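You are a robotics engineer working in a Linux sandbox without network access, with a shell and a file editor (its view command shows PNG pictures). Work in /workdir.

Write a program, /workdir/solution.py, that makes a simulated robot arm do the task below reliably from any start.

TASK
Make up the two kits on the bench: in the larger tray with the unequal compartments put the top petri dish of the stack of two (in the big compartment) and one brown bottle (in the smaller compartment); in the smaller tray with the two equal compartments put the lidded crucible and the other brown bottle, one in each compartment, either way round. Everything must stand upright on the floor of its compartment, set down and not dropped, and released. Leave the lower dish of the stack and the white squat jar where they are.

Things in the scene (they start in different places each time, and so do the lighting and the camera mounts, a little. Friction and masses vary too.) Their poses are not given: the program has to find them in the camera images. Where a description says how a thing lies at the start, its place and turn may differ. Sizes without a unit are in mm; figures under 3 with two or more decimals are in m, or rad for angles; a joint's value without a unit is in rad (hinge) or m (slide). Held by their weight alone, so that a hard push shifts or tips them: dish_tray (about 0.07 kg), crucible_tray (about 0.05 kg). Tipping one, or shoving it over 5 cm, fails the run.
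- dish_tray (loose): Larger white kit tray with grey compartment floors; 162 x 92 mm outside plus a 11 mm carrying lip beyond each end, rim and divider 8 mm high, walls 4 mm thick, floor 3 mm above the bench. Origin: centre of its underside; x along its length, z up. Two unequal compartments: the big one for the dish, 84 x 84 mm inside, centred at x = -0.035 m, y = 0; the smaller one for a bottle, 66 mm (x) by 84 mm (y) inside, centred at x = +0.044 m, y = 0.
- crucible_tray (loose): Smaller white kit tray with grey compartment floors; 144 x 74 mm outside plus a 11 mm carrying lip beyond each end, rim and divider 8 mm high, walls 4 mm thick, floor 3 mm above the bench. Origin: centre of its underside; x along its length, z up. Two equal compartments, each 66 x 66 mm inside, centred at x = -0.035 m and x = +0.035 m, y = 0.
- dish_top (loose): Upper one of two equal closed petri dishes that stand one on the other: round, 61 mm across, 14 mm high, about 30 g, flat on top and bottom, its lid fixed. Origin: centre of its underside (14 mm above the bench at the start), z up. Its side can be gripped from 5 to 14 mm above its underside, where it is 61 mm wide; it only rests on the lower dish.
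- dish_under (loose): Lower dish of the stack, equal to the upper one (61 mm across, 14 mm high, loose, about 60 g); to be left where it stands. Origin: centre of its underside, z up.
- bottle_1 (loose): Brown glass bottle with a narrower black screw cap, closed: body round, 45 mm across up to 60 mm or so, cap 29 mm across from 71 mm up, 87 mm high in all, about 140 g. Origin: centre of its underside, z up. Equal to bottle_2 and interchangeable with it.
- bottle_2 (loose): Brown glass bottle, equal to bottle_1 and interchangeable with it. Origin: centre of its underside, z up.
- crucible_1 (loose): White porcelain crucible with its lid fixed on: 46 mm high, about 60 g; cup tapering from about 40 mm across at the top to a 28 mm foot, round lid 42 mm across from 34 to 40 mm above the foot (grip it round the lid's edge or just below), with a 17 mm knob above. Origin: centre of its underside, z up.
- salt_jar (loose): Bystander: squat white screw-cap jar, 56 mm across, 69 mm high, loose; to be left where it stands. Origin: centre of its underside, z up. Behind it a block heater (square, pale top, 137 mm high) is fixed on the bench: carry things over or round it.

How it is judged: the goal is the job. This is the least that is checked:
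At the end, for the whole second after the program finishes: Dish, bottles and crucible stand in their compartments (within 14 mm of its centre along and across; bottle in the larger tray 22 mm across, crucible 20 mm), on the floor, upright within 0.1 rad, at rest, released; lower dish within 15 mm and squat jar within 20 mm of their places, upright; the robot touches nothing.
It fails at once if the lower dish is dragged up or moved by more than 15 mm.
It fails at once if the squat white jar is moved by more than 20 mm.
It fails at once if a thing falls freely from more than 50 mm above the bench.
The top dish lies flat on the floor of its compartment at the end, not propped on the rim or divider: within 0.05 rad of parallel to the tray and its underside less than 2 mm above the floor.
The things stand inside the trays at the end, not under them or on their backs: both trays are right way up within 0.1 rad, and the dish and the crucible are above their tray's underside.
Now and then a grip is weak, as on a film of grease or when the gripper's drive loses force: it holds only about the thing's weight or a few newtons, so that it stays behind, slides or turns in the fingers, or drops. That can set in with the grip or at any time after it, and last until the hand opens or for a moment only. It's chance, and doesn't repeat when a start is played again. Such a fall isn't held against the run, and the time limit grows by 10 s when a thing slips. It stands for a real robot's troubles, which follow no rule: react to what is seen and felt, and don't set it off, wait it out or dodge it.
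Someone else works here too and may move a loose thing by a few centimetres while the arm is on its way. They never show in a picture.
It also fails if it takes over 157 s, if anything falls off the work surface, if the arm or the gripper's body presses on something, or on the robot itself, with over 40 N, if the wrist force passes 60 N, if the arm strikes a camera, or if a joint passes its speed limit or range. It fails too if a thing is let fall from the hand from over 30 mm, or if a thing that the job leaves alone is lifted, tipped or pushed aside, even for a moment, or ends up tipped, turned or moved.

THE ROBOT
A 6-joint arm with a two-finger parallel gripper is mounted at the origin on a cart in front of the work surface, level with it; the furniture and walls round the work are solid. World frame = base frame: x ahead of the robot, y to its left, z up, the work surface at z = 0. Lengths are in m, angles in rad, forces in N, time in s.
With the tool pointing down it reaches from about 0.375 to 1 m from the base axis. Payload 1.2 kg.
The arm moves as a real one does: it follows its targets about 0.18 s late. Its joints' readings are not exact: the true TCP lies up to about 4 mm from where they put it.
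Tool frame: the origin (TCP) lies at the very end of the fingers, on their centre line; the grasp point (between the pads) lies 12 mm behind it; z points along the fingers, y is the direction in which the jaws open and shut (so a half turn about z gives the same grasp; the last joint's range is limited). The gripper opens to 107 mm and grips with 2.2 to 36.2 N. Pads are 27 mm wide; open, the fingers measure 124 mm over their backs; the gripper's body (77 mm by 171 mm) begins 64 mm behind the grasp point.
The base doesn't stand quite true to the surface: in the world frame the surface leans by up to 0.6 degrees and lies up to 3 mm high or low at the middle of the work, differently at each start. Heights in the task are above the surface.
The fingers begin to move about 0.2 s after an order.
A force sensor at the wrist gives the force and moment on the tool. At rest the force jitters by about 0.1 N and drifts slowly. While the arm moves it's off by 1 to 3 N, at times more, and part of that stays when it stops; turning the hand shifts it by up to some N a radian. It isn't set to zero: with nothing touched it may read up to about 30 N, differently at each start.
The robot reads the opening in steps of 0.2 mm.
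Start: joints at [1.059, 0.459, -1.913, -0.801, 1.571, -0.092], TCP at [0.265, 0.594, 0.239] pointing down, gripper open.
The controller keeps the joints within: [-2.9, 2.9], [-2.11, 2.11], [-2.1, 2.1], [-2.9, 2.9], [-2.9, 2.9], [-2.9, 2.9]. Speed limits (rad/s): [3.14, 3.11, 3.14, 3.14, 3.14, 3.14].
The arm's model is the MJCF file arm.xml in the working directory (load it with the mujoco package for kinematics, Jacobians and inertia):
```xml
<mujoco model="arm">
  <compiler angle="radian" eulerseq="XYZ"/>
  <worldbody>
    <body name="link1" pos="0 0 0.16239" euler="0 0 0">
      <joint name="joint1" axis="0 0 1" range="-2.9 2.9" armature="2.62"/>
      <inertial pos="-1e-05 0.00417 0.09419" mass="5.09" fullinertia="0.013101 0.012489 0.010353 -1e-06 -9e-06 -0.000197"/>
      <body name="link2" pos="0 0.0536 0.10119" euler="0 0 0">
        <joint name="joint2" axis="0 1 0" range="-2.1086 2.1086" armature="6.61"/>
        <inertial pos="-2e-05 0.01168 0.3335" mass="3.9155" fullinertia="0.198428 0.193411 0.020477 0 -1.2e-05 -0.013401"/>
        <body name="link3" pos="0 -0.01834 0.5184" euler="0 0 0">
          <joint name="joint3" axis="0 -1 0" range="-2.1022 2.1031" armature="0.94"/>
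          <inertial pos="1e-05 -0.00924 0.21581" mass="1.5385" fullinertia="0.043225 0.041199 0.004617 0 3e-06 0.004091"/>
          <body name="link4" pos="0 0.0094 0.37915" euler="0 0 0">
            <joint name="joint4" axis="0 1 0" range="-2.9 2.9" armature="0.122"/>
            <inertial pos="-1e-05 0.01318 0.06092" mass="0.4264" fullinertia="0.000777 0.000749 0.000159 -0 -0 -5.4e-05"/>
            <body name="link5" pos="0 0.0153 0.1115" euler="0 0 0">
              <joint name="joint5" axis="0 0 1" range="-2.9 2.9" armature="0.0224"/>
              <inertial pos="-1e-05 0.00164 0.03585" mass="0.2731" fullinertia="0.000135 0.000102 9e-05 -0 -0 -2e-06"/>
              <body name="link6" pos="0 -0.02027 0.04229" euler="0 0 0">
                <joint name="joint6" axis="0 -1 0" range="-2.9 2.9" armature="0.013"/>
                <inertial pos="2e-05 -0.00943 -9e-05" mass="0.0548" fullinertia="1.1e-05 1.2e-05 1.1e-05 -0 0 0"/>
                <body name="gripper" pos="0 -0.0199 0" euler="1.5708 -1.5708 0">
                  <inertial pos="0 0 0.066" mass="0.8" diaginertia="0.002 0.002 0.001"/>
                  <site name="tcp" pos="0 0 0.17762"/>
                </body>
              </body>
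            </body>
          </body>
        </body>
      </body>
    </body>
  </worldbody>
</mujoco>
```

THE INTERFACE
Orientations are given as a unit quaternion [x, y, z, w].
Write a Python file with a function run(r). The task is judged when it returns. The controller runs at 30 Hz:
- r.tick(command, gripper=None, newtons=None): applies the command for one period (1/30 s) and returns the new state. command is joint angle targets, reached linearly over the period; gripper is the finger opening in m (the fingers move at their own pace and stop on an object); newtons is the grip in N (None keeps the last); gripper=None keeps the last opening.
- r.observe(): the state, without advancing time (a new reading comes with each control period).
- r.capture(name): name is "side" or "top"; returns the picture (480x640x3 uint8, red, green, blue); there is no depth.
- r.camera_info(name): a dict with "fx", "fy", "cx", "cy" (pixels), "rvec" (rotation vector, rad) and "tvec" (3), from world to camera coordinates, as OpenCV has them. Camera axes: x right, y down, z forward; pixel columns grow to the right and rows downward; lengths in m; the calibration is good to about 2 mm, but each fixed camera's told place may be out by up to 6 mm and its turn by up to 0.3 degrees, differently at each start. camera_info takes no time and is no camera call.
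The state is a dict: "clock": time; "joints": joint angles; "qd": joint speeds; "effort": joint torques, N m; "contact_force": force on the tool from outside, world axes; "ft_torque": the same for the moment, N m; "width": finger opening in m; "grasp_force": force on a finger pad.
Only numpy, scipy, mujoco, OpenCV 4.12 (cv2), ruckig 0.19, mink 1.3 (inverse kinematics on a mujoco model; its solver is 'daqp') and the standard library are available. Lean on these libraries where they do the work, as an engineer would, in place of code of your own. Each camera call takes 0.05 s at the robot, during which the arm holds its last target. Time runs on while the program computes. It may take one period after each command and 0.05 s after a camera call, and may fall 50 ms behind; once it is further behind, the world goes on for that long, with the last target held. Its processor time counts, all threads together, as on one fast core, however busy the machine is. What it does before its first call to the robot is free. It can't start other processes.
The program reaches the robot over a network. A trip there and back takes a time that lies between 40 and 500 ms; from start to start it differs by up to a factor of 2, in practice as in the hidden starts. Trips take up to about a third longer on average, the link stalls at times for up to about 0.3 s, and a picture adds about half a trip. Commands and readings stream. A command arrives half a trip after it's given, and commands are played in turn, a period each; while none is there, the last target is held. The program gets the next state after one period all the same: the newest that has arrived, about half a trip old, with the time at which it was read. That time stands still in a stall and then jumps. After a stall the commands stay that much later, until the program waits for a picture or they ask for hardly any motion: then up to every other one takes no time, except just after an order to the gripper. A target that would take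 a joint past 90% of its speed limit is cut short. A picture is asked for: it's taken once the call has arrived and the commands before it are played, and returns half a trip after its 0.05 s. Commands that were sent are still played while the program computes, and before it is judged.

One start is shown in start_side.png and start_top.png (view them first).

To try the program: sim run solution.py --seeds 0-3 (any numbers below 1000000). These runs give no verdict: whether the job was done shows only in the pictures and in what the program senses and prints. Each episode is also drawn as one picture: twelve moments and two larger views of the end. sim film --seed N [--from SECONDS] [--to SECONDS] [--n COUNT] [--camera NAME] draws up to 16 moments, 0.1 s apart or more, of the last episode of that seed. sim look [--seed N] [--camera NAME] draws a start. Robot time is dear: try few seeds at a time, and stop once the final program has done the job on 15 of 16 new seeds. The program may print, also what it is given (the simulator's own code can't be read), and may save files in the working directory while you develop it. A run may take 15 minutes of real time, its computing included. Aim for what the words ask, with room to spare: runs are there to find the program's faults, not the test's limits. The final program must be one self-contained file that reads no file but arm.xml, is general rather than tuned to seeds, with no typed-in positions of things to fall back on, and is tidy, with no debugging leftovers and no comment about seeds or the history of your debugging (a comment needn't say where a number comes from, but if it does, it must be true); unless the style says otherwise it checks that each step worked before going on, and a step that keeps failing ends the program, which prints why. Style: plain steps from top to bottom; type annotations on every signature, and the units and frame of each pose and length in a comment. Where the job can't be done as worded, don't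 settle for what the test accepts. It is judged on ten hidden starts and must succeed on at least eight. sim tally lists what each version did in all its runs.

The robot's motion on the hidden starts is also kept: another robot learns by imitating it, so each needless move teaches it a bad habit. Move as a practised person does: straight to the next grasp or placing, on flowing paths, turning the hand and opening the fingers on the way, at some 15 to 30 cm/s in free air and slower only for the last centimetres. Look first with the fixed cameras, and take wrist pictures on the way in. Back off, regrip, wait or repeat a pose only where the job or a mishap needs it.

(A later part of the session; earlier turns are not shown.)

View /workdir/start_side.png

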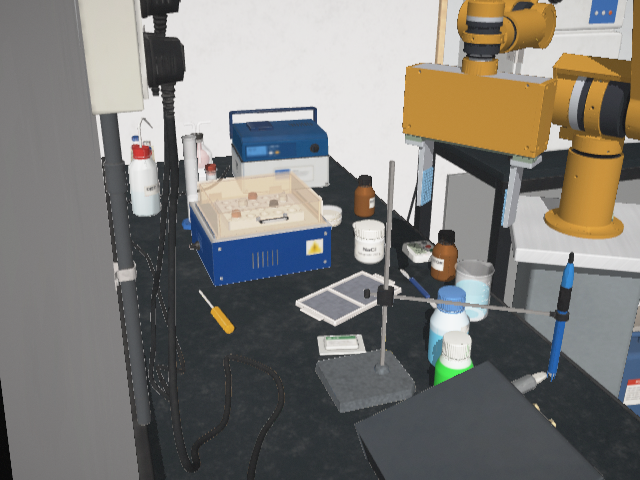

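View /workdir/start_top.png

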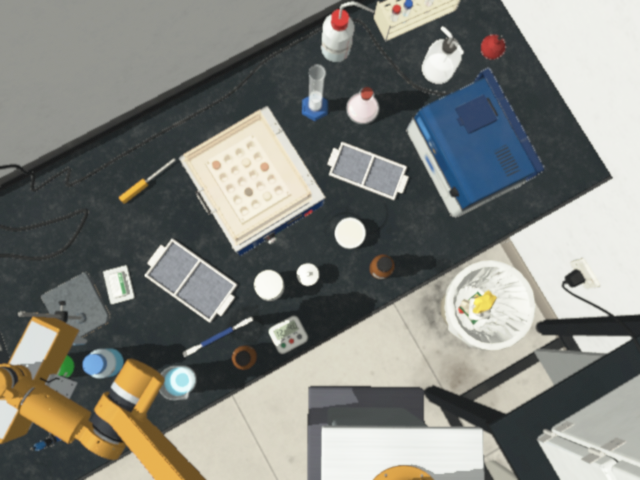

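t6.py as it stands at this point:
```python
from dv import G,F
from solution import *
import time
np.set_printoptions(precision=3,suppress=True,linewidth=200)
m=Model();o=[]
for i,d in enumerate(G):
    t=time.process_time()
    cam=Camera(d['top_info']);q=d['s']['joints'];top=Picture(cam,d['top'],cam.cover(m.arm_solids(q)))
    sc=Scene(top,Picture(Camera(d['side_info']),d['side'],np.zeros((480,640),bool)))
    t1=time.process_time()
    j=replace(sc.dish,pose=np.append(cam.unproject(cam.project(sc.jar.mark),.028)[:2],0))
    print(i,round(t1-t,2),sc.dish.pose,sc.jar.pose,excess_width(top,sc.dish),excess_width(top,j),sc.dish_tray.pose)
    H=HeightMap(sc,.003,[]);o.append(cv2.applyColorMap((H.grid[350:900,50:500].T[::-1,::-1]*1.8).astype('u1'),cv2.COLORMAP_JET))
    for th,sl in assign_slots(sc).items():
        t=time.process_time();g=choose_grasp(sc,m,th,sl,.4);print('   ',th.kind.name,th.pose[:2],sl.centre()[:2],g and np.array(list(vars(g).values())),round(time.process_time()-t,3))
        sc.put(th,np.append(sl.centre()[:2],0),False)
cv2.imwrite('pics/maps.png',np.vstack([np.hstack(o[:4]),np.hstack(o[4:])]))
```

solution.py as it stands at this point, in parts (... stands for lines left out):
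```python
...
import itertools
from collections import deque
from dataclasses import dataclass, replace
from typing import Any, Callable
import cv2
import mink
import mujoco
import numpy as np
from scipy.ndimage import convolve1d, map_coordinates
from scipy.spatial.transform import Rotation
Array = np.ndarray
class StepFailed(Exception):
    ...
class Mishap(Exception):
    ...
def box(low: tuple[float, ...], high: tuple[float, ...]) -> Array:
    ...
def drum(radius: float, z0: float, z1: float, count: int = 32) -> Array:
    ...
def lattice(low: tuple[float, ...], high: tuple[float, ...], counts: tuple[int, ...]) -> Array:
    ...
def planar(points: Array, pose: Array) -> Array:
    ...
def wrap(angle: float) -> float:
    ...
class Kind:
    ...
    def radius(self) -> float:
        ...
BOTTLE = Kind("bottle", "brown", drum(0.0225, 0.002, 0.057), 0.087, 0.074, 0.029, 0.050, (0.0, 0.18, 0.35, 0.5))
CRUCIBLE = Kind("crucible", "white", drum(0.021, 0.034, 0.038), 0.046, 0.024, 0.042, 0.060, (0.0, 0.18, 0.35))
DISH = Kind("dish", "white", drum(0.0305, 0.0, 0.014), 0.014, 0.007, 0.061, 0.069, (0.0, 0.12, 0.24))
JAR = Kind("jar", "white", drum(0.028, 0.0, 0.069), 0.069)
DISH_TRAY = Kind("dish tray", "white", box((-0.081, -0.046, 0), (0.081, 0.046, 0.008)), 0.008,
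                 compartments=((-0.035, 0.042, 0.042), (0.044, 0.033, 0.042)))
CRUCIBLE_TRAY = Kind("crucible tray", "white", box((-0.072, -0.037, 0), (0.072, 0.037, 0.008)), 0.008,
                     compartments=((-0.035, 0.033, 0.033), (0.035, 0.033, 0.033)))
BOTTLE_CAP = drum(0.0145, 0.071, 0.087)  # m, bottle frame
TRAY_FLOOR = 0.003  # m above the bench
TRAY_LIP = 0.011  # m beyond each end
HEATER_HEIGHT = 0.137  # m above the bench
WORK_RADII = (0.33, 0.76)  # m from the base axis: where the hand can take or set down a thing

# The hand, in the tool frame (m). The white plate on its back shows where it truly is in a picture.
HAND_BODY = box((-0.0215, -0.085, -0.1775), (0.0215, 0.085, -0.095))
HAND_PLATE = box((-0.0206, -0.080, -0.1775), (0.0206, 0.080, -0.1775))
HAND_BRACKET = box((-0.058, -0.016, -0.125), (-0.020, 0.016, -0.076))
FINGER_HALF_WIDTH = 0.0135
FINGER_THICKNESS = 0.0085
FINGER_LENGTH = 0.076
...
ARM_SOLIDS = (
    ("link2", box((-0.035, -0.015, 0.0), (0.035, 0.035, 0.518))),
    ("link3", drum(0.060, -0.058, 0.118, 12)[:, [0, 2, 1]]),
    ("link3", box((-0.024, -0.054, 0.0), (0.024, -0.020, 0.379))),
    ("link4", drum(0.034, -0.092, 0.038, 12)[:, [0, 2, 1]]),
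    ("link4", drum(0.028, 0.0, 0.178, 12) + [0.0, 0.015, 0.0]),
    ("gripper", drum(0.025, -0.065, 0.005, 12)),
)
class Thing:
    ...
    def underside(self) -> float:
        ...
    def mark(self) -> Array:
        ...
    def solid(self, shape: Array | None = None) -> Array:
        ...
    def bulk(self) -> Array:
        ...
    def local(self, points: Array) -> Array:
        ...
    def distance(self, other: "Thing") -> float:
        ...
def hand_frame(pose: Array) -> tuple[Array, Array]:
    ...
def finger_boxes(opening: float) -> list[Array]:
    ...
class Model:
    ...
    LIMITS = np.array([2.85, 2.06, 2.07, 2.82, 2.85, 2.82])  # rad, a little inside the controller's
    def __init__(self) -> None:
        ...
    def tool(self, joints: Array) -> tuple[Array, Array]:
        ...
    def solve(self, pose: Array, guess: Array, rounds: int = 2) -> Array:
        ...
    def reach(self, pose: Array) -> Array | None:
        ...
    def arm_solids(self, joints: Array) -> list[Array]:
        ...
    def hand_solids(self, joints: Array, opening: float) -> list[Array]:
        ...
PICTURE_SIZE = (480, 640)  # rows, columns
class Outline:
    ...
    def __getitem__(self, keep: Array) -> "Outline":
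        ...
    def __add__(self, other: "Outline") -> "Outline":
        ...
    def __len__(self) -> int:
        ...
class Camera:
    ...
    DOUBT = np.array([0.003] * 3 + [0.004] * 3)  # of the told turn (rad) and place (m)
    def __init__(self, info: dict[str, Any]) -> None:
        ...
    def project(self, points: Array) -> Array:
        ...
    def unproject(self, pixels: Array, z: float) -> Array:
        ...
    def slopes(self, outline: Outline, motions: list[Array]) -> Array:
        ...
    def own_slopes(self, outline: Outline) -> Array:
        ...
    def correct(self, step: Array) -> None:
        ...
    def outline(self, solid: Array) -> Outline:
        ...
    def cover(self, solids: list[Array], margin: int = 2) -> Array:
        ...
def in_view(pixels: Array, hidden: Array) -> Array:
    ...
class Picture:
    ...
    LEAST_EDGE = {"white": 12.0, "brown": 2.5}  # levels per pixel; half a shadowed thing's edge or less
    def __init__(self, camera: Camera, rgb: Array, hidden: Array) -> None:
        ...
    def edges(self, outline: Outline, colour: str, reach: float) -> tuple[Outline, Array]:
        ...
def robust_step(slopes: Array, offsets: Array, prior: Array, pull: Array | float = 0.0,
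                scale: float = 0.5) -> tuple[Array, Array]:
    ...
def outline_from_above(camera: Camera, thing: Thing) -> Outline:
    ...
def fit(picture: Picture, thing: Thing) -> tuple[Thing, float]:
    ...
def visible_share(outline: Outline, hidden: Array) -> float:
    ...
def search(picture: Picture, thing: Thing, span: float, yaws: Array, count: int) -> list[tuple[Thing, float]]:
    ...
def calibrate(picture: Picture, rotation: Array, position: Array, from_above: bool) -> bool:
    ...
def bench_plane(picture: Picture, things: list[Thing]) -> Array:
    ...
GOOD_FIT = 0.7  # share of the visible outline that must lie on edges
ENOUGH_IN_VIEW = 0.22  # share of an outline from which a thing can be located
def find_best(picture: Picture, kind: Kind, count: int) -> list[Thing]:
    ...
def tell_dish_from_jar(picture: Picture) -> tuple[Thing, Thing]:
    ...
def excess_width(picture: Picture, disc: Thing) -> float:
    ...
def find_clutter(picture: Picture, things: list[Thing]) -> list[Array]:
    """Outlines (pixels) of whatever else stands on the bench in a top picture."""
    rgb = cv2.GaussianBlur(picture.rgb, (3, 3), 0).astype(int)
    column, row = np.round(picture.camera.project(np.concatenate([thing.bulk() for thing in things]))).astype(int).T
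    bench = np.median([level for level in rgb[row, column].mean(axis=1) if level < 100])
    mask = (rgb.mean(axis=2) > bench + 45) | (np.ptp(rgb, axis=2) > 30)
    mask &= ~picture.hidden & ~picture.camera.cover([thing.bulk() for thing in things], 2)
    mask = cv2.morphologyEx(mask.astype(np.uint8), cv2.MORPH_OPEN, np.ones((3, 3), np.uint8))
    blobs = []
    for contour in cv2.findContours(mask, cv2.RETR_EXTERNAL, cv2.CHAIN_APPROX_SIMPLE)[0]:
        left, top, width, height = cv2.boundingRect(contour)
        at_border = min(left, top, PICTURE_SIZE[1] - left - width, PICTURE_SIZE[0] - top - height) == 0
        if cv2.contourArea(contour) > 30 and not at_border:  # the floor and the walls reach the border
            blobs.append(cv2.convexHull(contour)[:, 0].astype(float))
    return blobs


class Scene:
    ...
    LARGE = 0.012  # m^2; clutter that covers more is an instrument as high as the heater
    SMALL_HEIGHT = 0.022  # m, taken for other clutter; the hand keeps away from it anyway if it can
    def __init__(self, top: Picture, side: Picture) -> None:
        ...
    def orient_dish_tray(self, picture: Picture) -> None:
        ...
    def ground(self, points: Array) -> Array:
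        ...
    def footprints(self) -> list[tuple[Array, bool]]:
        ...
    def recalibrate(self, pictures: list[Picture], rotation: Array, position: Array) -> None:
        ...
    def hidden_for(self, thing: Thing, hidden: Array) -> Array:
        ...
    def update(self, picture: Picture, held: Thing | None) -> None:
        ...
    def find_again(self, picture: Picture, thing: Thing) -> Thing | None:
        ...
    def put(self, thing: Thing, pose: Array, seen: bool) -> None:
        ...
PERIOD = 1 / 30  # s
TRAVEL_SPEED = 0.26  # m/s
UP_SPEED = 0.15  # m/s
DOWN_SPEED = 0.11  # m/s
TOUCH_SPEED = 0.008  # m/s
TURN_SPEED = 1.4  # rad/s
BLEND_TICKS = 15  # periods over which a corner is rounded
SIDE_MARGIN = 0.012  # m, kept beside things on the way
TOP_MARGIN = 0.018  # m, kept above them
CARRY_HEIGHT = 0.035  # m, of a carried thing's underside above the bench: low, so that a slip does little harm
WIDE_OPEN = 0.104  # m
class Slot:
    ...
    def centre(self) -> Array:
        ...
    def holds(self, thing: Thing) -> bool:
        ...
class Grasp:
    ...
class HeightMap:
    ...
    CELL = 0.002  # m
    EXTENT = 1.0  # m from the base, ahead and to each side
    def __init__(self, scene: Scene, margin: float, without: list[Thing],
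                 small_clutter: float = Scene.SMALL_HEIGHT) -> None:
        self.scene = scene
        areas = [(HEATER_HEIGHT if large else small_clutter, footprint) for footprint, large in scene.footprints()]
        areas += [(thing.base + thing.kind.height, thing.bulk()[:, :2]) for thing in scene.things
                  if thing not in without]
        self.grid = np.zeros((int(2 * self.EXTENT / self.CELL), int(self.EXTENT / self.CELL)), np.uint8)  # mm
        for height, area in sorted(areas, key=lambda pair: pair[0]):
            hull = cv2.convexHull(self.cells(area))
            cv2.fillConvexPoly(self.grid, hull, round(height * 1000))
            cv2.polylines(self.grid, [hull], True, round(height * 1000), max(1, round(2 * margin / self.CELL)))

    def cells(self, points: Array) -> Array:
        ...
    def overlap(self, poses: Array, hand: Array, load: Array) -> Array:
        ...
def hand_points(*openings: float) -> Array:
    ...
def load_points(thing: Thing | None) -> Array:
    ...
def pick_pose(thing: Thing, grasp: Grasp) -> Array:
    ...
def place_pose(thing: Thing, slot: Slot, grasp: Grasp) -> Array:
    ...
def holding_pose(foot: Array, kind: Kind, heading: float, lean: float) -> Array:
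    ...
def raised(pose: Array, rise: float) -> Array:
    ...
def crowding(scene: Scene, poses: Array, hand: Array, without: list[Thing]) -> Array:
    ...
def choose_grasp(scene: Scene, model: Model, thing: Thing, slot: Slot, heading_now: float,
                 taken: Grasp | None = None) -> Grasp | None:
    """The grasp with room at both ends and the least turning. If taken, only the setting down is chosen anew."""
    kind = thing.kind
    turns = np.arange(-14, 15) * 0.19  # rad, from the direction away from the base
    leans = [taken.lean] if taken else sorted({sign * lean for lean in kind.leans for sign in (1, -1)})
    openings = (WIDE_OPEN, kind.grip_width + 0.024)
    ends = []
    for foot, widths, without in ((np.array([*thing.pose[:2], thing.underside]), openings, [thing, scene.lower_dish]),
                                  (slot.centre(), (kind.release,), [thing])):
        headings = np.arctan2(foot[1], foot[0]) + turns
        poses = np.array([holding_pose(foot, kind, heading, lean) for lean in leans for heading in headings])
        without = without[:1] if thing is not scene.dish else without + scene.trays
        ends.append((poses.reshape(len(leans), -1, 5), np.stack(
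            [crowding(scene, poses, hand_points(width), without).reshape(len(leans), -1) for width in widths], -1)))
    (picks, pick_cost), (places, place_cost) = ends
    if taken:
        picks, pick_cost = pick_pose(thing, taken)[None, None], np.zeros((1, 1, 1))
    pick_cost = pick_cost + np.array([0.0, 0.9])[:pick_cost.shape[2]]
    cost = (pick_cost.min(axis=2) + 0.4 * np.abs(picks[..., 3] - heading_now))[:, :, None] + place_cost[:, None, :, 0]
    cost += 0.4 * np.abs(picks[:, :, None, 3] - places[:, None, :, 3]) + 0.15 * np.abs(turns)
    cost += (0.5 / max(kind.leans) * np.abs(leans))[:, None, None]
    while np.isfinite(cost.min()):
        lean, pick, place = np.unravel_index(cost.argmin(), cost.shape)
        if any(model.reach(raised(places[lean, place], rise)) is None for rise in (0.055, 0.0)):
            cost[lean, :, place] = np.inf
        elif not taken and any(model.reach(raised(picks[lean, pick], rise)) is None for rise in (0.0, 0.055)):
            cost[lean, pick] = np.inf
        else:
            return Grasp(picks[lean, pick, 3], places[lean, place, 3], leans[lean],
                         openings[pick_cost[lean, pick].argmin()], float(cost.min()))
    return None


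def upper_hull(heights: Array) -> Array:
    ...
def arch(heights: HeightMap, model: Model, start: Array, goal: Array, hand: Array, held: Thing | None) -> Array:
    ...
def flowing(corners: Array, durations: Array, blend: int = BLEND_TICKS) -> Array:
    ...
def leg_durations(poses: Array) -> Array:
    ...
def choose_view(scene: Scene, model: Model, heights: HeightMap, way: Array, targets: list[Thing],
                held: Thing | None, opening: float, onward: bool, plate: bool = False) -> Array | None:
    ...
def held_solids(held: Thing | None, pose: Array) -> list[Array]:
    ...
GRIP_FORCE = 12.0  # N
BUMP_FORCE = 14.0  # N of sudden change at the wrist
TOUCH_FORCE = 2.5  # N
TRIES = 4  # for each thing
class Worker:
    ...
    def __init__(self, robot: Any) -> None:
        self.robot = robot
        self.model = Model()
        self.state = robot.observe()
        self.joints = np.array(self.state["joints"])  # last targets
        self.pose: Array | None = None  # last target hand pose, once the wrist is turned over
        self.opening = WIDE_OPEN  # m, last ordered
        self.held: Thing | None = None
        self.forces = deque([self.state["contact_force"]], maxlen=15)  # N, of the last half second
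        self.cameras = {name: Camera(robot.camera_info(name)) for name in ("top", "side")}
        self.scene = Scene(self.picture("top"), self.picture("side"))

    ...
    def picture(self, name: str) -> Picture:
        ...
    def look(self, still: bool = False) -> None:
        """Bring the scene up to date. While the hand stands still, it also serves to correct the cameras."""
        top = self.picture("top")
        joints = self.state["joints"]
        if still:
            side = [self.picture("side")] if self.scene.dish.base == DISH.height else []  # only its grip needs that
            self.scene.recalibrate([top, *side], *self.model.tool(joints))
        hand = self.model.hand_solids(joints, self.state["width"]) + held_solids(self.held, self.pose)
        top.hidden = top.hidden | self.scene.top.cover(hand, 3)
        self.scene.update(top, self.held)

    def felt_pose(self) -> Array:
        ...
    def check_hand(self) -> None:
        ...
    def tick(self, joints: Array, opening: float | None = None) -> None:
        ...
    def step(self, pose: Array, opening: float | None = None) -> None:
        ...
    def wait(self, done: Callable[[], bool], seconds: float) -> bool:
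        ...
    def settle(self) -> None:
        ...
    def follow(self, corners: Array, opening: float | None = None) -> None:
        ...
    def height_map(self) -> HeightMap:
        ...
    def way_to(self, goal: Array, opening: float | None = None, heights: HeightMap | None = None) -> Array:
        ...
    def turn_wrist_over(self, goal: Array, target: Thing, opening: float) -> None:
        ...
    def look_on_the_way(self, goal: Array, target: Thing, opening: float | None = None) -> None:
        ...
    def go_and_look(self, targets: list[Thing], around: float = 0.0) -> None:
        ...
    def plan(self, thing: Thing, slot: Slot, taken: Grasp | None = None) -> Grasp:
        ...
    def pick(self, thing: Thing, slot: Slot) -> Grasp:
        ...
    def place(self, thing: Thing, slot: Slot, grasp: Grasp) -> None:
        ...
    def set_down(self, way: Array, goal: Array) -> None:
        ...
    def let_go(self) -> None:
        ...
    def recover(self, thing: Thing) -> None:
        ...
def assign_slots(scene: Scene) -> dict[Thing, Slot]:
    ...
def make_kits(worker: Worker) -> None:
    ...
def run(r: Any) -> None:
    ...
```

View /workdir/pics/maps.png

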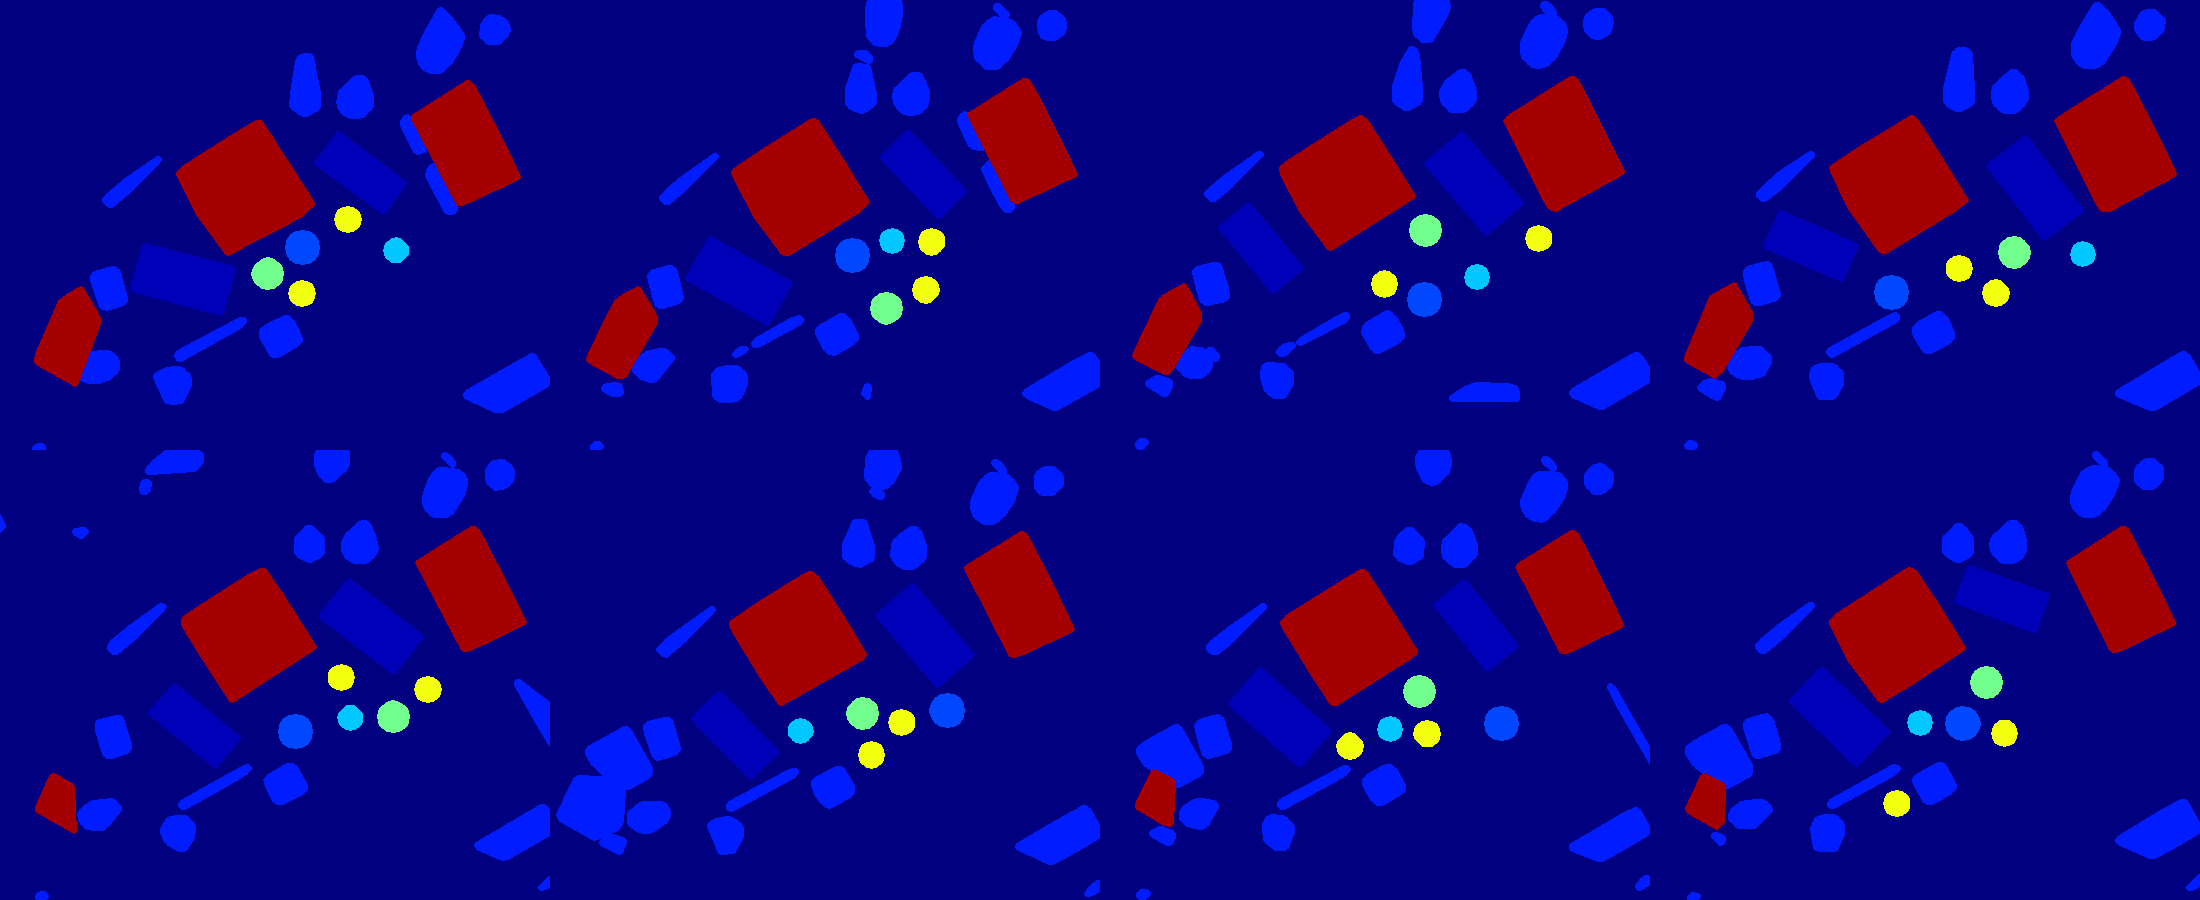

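```bash
cd /workdir; rm part1.py part2.py; python - <<'E'
s=open('solution.py').read()
s=s.replace('''np.ones((3, 3), np.uint8))
    blobs''','''np.ones((3, 3), np.uint8))
    mask = cv2.morphologyEx(mask, cv2.MORPH_CLOSE, np.ones((5, 5), np.uint8))
    blobs''')
s=s.replace('''        self.scene = Scene(self.picture("top"), self.picture("side"))
''','''        top = self.picture("top")
        top.hidden |= top.camera.cover(self.model.hand_solids(self.joints, self.state["width"]), 8)
        self.scene = Scene(top, self.picture("side"))
''')
s=s.replace('''        areas += [(thing.base + thing.kind.height, thing.bulk()[:, :2]) for thing in scene.things
                  if thing not in without]
''','''        for thing in scene.things:
            if thing not in without:
                areas.append((thing.base + (BOTTLE_SHOULDER if thing.kind is BOTTLE else thing.kind.height), thing.bulk()))
                if thing.kind is BOTTLE:
                    areas.append((thing.base + BOTTLE.height, thing.solid(BOTTLE_CAP)))
''')
s=s.replace('''TRAY_FLOOR =''','''BOTTLE_SHOULDER = 0.068  # m, above which a bottle is hardly wider than its cap
TRAY_FLOOR =''',1)
s=s.replace("cost += (0.5 / max(kind.leans) * np.abs(leans))[:, None, None]","cost += ((4.0 if kind is DISH else 1.0) * np.abs(leans))[:, None, None]")
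open('solution.py','w').write(s)
E
python t6.py | grep -v bottle
cat > dev.py <<'E'
import sys,os,time,pickle,builtins,traceback
import numpy as np
sys.path.insert(0,os.getcwd())
import solution as S
np.set_printoptions(precision=4,suppress=True,linewidth=200)
class P:
    def __init__(s,r): s.r=r;s.log=[];s.pics=[];s.t=0;s.ev=[]
    def tick(s,q,gripper=None,newtons=None):
        st=s.r.tick(q,gripper=gripper,newtons=newtons);s.t=st['clock'];s.log.append((np.array(q),st,gripper));return st
    def observe(s): return s.r.observe()
    def camera_info(s,n): return s.r.camera_info(n)
    def capture(s,n):
        im=s.r.capture(n);st=s.r.observe();s.t=st['clock'];s.pics.append((n,im,st,s.r.camera_info(n),len(s.log)));return im
def run(r):
    p=P(r)
    def pr(*a): builtins.print(f'{p.t:5.1f}',*a);p.ev.append((p.t,' '.join(map(str,a))))
    S.print=pr
    W=S.Worker
    def hook(name,fn):
        o=getattr(W,name)
        def w(self,*a,**k):
            x=o(self,*a,**k);fn(self,x,*a,**k);return x
        setattr(W,name,w)
    hook('pick',lambda w,g,t,s:pr('picked',t.kind.name,w.pose,'w',round(w.state['width'],4),'cost',round(g.cost,1),'open',g.opening))
    hook('set_down',lambda w,x,way,goal:pr('  down dz mm',round((w.pose[2]-goal[2])*1e3,1),'peak z',way[:,2].max().round(3),goal))
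    try:
        w=W(p);sc=w.scene
        try: S.make_kits(w);pr('DONE')
        except S.StepFailed as e: pr('FAILED',e)
        pr('plane',sc.plane*1e3,'final',[(t.kind.name,((s.tray.local(t.pose)-[s.tray.kind.compartments[s.index][0],0])*1e3).round(1).tolist()) for t in (*sc.bottles,sc.crucible,sc.dish) for s in [S.Slot(tr,i) for tr in sc.trays for i in(0,1)] if s.holds(t)])
    except Exception: builtins.print(traceback.format_exc()[-900:])
    finally:
        n=f"{p.pics[0][3]['tvec'][0]:.5f}";builtins.print('log',n)
        pickle.dump((p.log,p.pics,p.ev),open(f'data/r{n}.pkl','wb'))
E
sim run dev.py --seeds 0-1
```

```text
0 0.31 [0.504 0.194 0.   ] [0.451 0.263 0.   ] 0.14726489092902 -0.888387410083081 [0.441 0.433 1.313]
    crucible [0.498 0.006] [0.632 0.05 ] [0.772 1.408 0.    0.104 0.603] 0.03
    dish [0.504 0.194] [0.432 0.399] [-0.013  0.366  0.24   0.104  2.934] 0.029
1 0.24 [0.488 0.194 0.   ] [0.383 0.126 0.   ] 0.21324819966582614 -0.902418587367479 [0.438 0.421 1.06 ]
    crucible [0.518 0.114] [0.624 0.028] [1.358 1.375 0.    0.104 0.889] 0.032
    dish [0.488 0.194] [0.42 0.39] [0.377 0.368 0.24  0.104 1.63 ] 0.028
2 0.22 [0.4  0.15 0.  ] [0.539 0.148 0.   ] 0.2632375401082136 -0.7500029851829707 [0.632 0.051 0.711]
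    crucible [0.445 0.045] [0.476 0.455] [-0.279  0.003  0.18   0.104  0.978] 0.03
    dish [0.4  0.15] [0.605 0.028] [1.498 1.377 0.    0.104 0.987] 0.029
3 0.24 [0.414 0.316 0.   ] [0.495 0.071 0.   ] 0.362094800988429 -0.793566334172729 [0.623 0.029 0.656]
    crucible [ 0.491 -0.067] [0.493 0.445] [0.434 1.495 0.    0.104 0.852] 0.031
    dish [0.414 0.316] [0.595 0.008] [0.462 1.343 0.    0.104 1.177] 0.028
4 0.23 [0.436 0.208 0.   ] [0.465 0.013 0.   ] 0.10350322592845668 -0.8141556509404687 [0.646 0.056 0.916]
    crucible [0.464 0.098] [0.425 0.382] [0.968 0.543 0.18  0.104 0.606] 0.034
    dish [0.436 0.208] [0.624 0.028] [0.256 0.235 0.    0.104 0.394] 0.033
5 0.24 [0.478 0.005 0.   ] [0.472 0.173 0.   ] -0.003912614319832445 -0.9052827532821817 [0.628 0.049 0.703]
    crucible [0.437 0.298] [0.403 0.405] [0.408 0.407 0.35  0.104 0.411] 0.029
    dish [0.478 0.005] [0.601 0.026] [0.199 0.044 0.    0.104 0.442] 0.028
6 0.23 [ 0.452 -0.004  0.   ] [0.516 0.16  0.   ] -0.06900164487339581 -0.9136541797790517 [0.464 0.439 0.845]
    crucible [0.441 0.218] [0.621 0.025] [0.08  0.23  0.    0.104 0.217] 0.03
    dish [ 0.452 -0.004] [0.441 0.413] [0.37  0.182 0.12  0.104 0.953] 0.028
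7 0.23 [0.452 0.173 0.   ] [0.534 0.125 0.   ] 0.0654881193187339 -0.8024033408838368 [0.465 0.42  0.81 ]
    crucible [0.453 0.259] [0.69  0.062] [0.899 0.849 0.18  0.104 0.813] 0.03
    dish [0.452 0.173] [0.441 0.395] [0.176 0.16  0.12  0.104 0.961] 0.028
seed 0: ran (41.29 s, 0.7 s of it while the program computed)
  peaks (forces smoothed over 0.04 s; joint_speed as a share of its limit): {'wrist_N': 11.49, 'joint_speed': 0.53}
  printed:
      6.6 picked bottle [0.4542 0.1817 0.0786 0.7605 0.18  ] w 0.0285 cost 0.3 open 0.104
     10.2   down dz mm 1.3 peak z 0.126 [0.5127 0.5095 0.0829 0.7814 0.18  ]
     15.1 picked bottle [0.4054 0.1086 0.0789 0.2615 0.    ] w 0.0285 cost 0.2 open 0.104
     17.6   down dz mm 1.6 peak z 0.114 [0.6498 0.0582 0.0808 0.2793 0.    ]
     22.1 picked crucible [ 0.4872 -0.0645  0.0269  0.4365  0.    ] w 0.0403 cost 1.0 open 0.104
     26.9   down dz mm -0.1 peak z 0.087 [0.4841 0.4464 0.0343 1.6932 0.    ]
     33.1 picked dish [0.4078 0.3169 0.0275 0.4706 0.12  ] w 0.0602 cost 1.9 open 0.104
     37.7 the floor was not felt under the dish; the next picture will tell
     37.7   down dz mm -5.0 peak z 0.046 [0.5914 0.0113 0.0137 1.5377 0.12  ]
     39.8 DONE
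     39.8 plane [-1.6587  8.0433  4.643 ] final [('bottle', [-1.4, -0.7]), ('bottle', [1.7, -2.8]), ('crucible', [1.2, 2.4]), ('dish', [0.2, -0.0])]
    log 0.21035
seed 1: ran (37.1 s, 0.93 s of it while the program computed)
  peaks (forces smoothed over 0.04 s; joint_speed as a share of its limit): {'wrist_N': 13.57, 'joint_speed': 0.55}
  printed:
      6.9 picked bottle [0.4126 0.1903 0.0779 0.4322 0.18  ] w 0.0285 cost 0.2 open 0.104
     10.5   down dz mm 1.6 peak z 0.159 [0.4522 0.4704 0.0795 0.4251 0.18  ]
     15.2 picked bottle [0.561  0.0991 0.0777 0.3649 0.    ] w 0.0285 cost 0.1 open 0.104
     17.4   down dz mm 0.5 peak z 0.112 [0.6777 0.1021 0.08   0.3397 0.    ]
     22.1 picked crucible [0.5024 0.0016 0.0276 0.383  0.    ] w 0.0399 cost 0.6 open 0.104
     25.2   down dz mm 0.2 peak z 0.062 [0.6365 0.0464 0.03   1.4017 0.    ]
     30.0 picked dish [ 0.5074  0.1897  0.0244 -0.0227  0.24  ] w 0.0599 cost 3.4 open 0.104
     33.4   down dz mm 0.8 peak z 0.097 [0.4331 0.3949 0.0133 0.5481 0.24  ]
     35.6 DONE
     35.6 plane [-2.9076 -1.148   5.0418] final [('bottle', [0.2, 0.1]), ('bottle', [0.4, -1.5]), ('crucible', [0.6, 0.1]), ('dish', [1.1, 1.3])]
    log 0.20431
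seed 0 drawn, picture: /workdir/pics/film_15_0.png
seed 1 drawn, picture: /workdir/pics/film_15_1.png
2 run
```

View /workdir/pics/film_15_0.png

```bash
cd /workdir; cat > plot.py <<'E'
import sys,pickle,numpy as np,cv2
from solution import *
m=Model()
log,pics,ev=pickle.load(open(f'data/r{sys.argv[1]}.pkl','rb'))
t=np.array([l[1]['clock'] for l in log]);t0,t1=(map(float,sys.argv[2:4]) if len(sys.argv)>2 else (0,t[-1]))
P=np.array([m.tool(l[1]['joints'])[1] for l in log]);C=np.array([m.tool(l[0])[1] for l in log])
F=np.array([l[1]['contact_force'] for l in log]);F-=F[0]
v=np.r_[0,np.linalg.norm(P[2:]-P[:-2],axis=1)/np.maximum(t[2:]-t[:-2],.03),0]
rows=[('z',[P[:,2],C[:,2]],0,.3),('speed',[v],0,.6),('F xyz',F.T,-8,16),('width,grasp/200',[[l[1]['width'] for l in log],[l[1]['grasp_force']/200 for l in log]],0,.11)]
im=np.full((1000,1800,3),255,'u1');X=lambda x:((np.array(x)-t0)/(t1-t0)*1800).astype(int)
for k in np.arange(np.ceil(t0),t1,1): cv2.line(im,(X(k),0),(X(k),1000),(230,230,230));cv2.putText(im,f'{k:.0f}',(X(k),995),0,.4,(0,0,0))
for p in pics: cv2.line(im,(X(p[2]['clock']),250),(X(p[2]['clock']),500),(0,200,200) if p[0]=='top' else (200,0,200))
for i,(n,ys,a,b) in enumerate(rows):
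    cv2.putText(im,f'{n} {a}..{b}',(5,i*250+15),0,.5,(0,0,0));cv2.line(im,(0,i*250+245),(1800,i*250+245),(150,150,150))
    for y,c in zip(ys,((200,0,0),(0,150,0),(0,0,220))):
        cv2.polylines(im,[np.c_[X(t),(i*250+245-(np.array(y)-a)/(b-a)*240).astype(int)]],False,c,1,cv2.LINE_AA)
cv2.imwrite('pics/plot.png',im)
cam=Camera(pics[0][3]);tp=cv2.resize(pics[0][1],None,fx=2,fy=2)[...,::-1].copy()
uv=(cam.project(P*[1,1,0])*2).astype(int)
for a,b,l in zip(uv,uv[1:],log): cv2.line(tp,tuple(a),tuple(b),(0,255,0) if l[1]['grasp_force']<3 else (0,0,255),1,cv2.LINE_AA)
for p in pics[2:]: cv2.circle(tp,tuple(uv[min(p[4],len(uv)-1)]),4,(0,255,255))
cv2.imwrite('pics/path.png',tp[150:850,150:1050])
E
python plot.py 0.21035
```

View /workdir/pics/plot.png

View /workdir/pics/path.png

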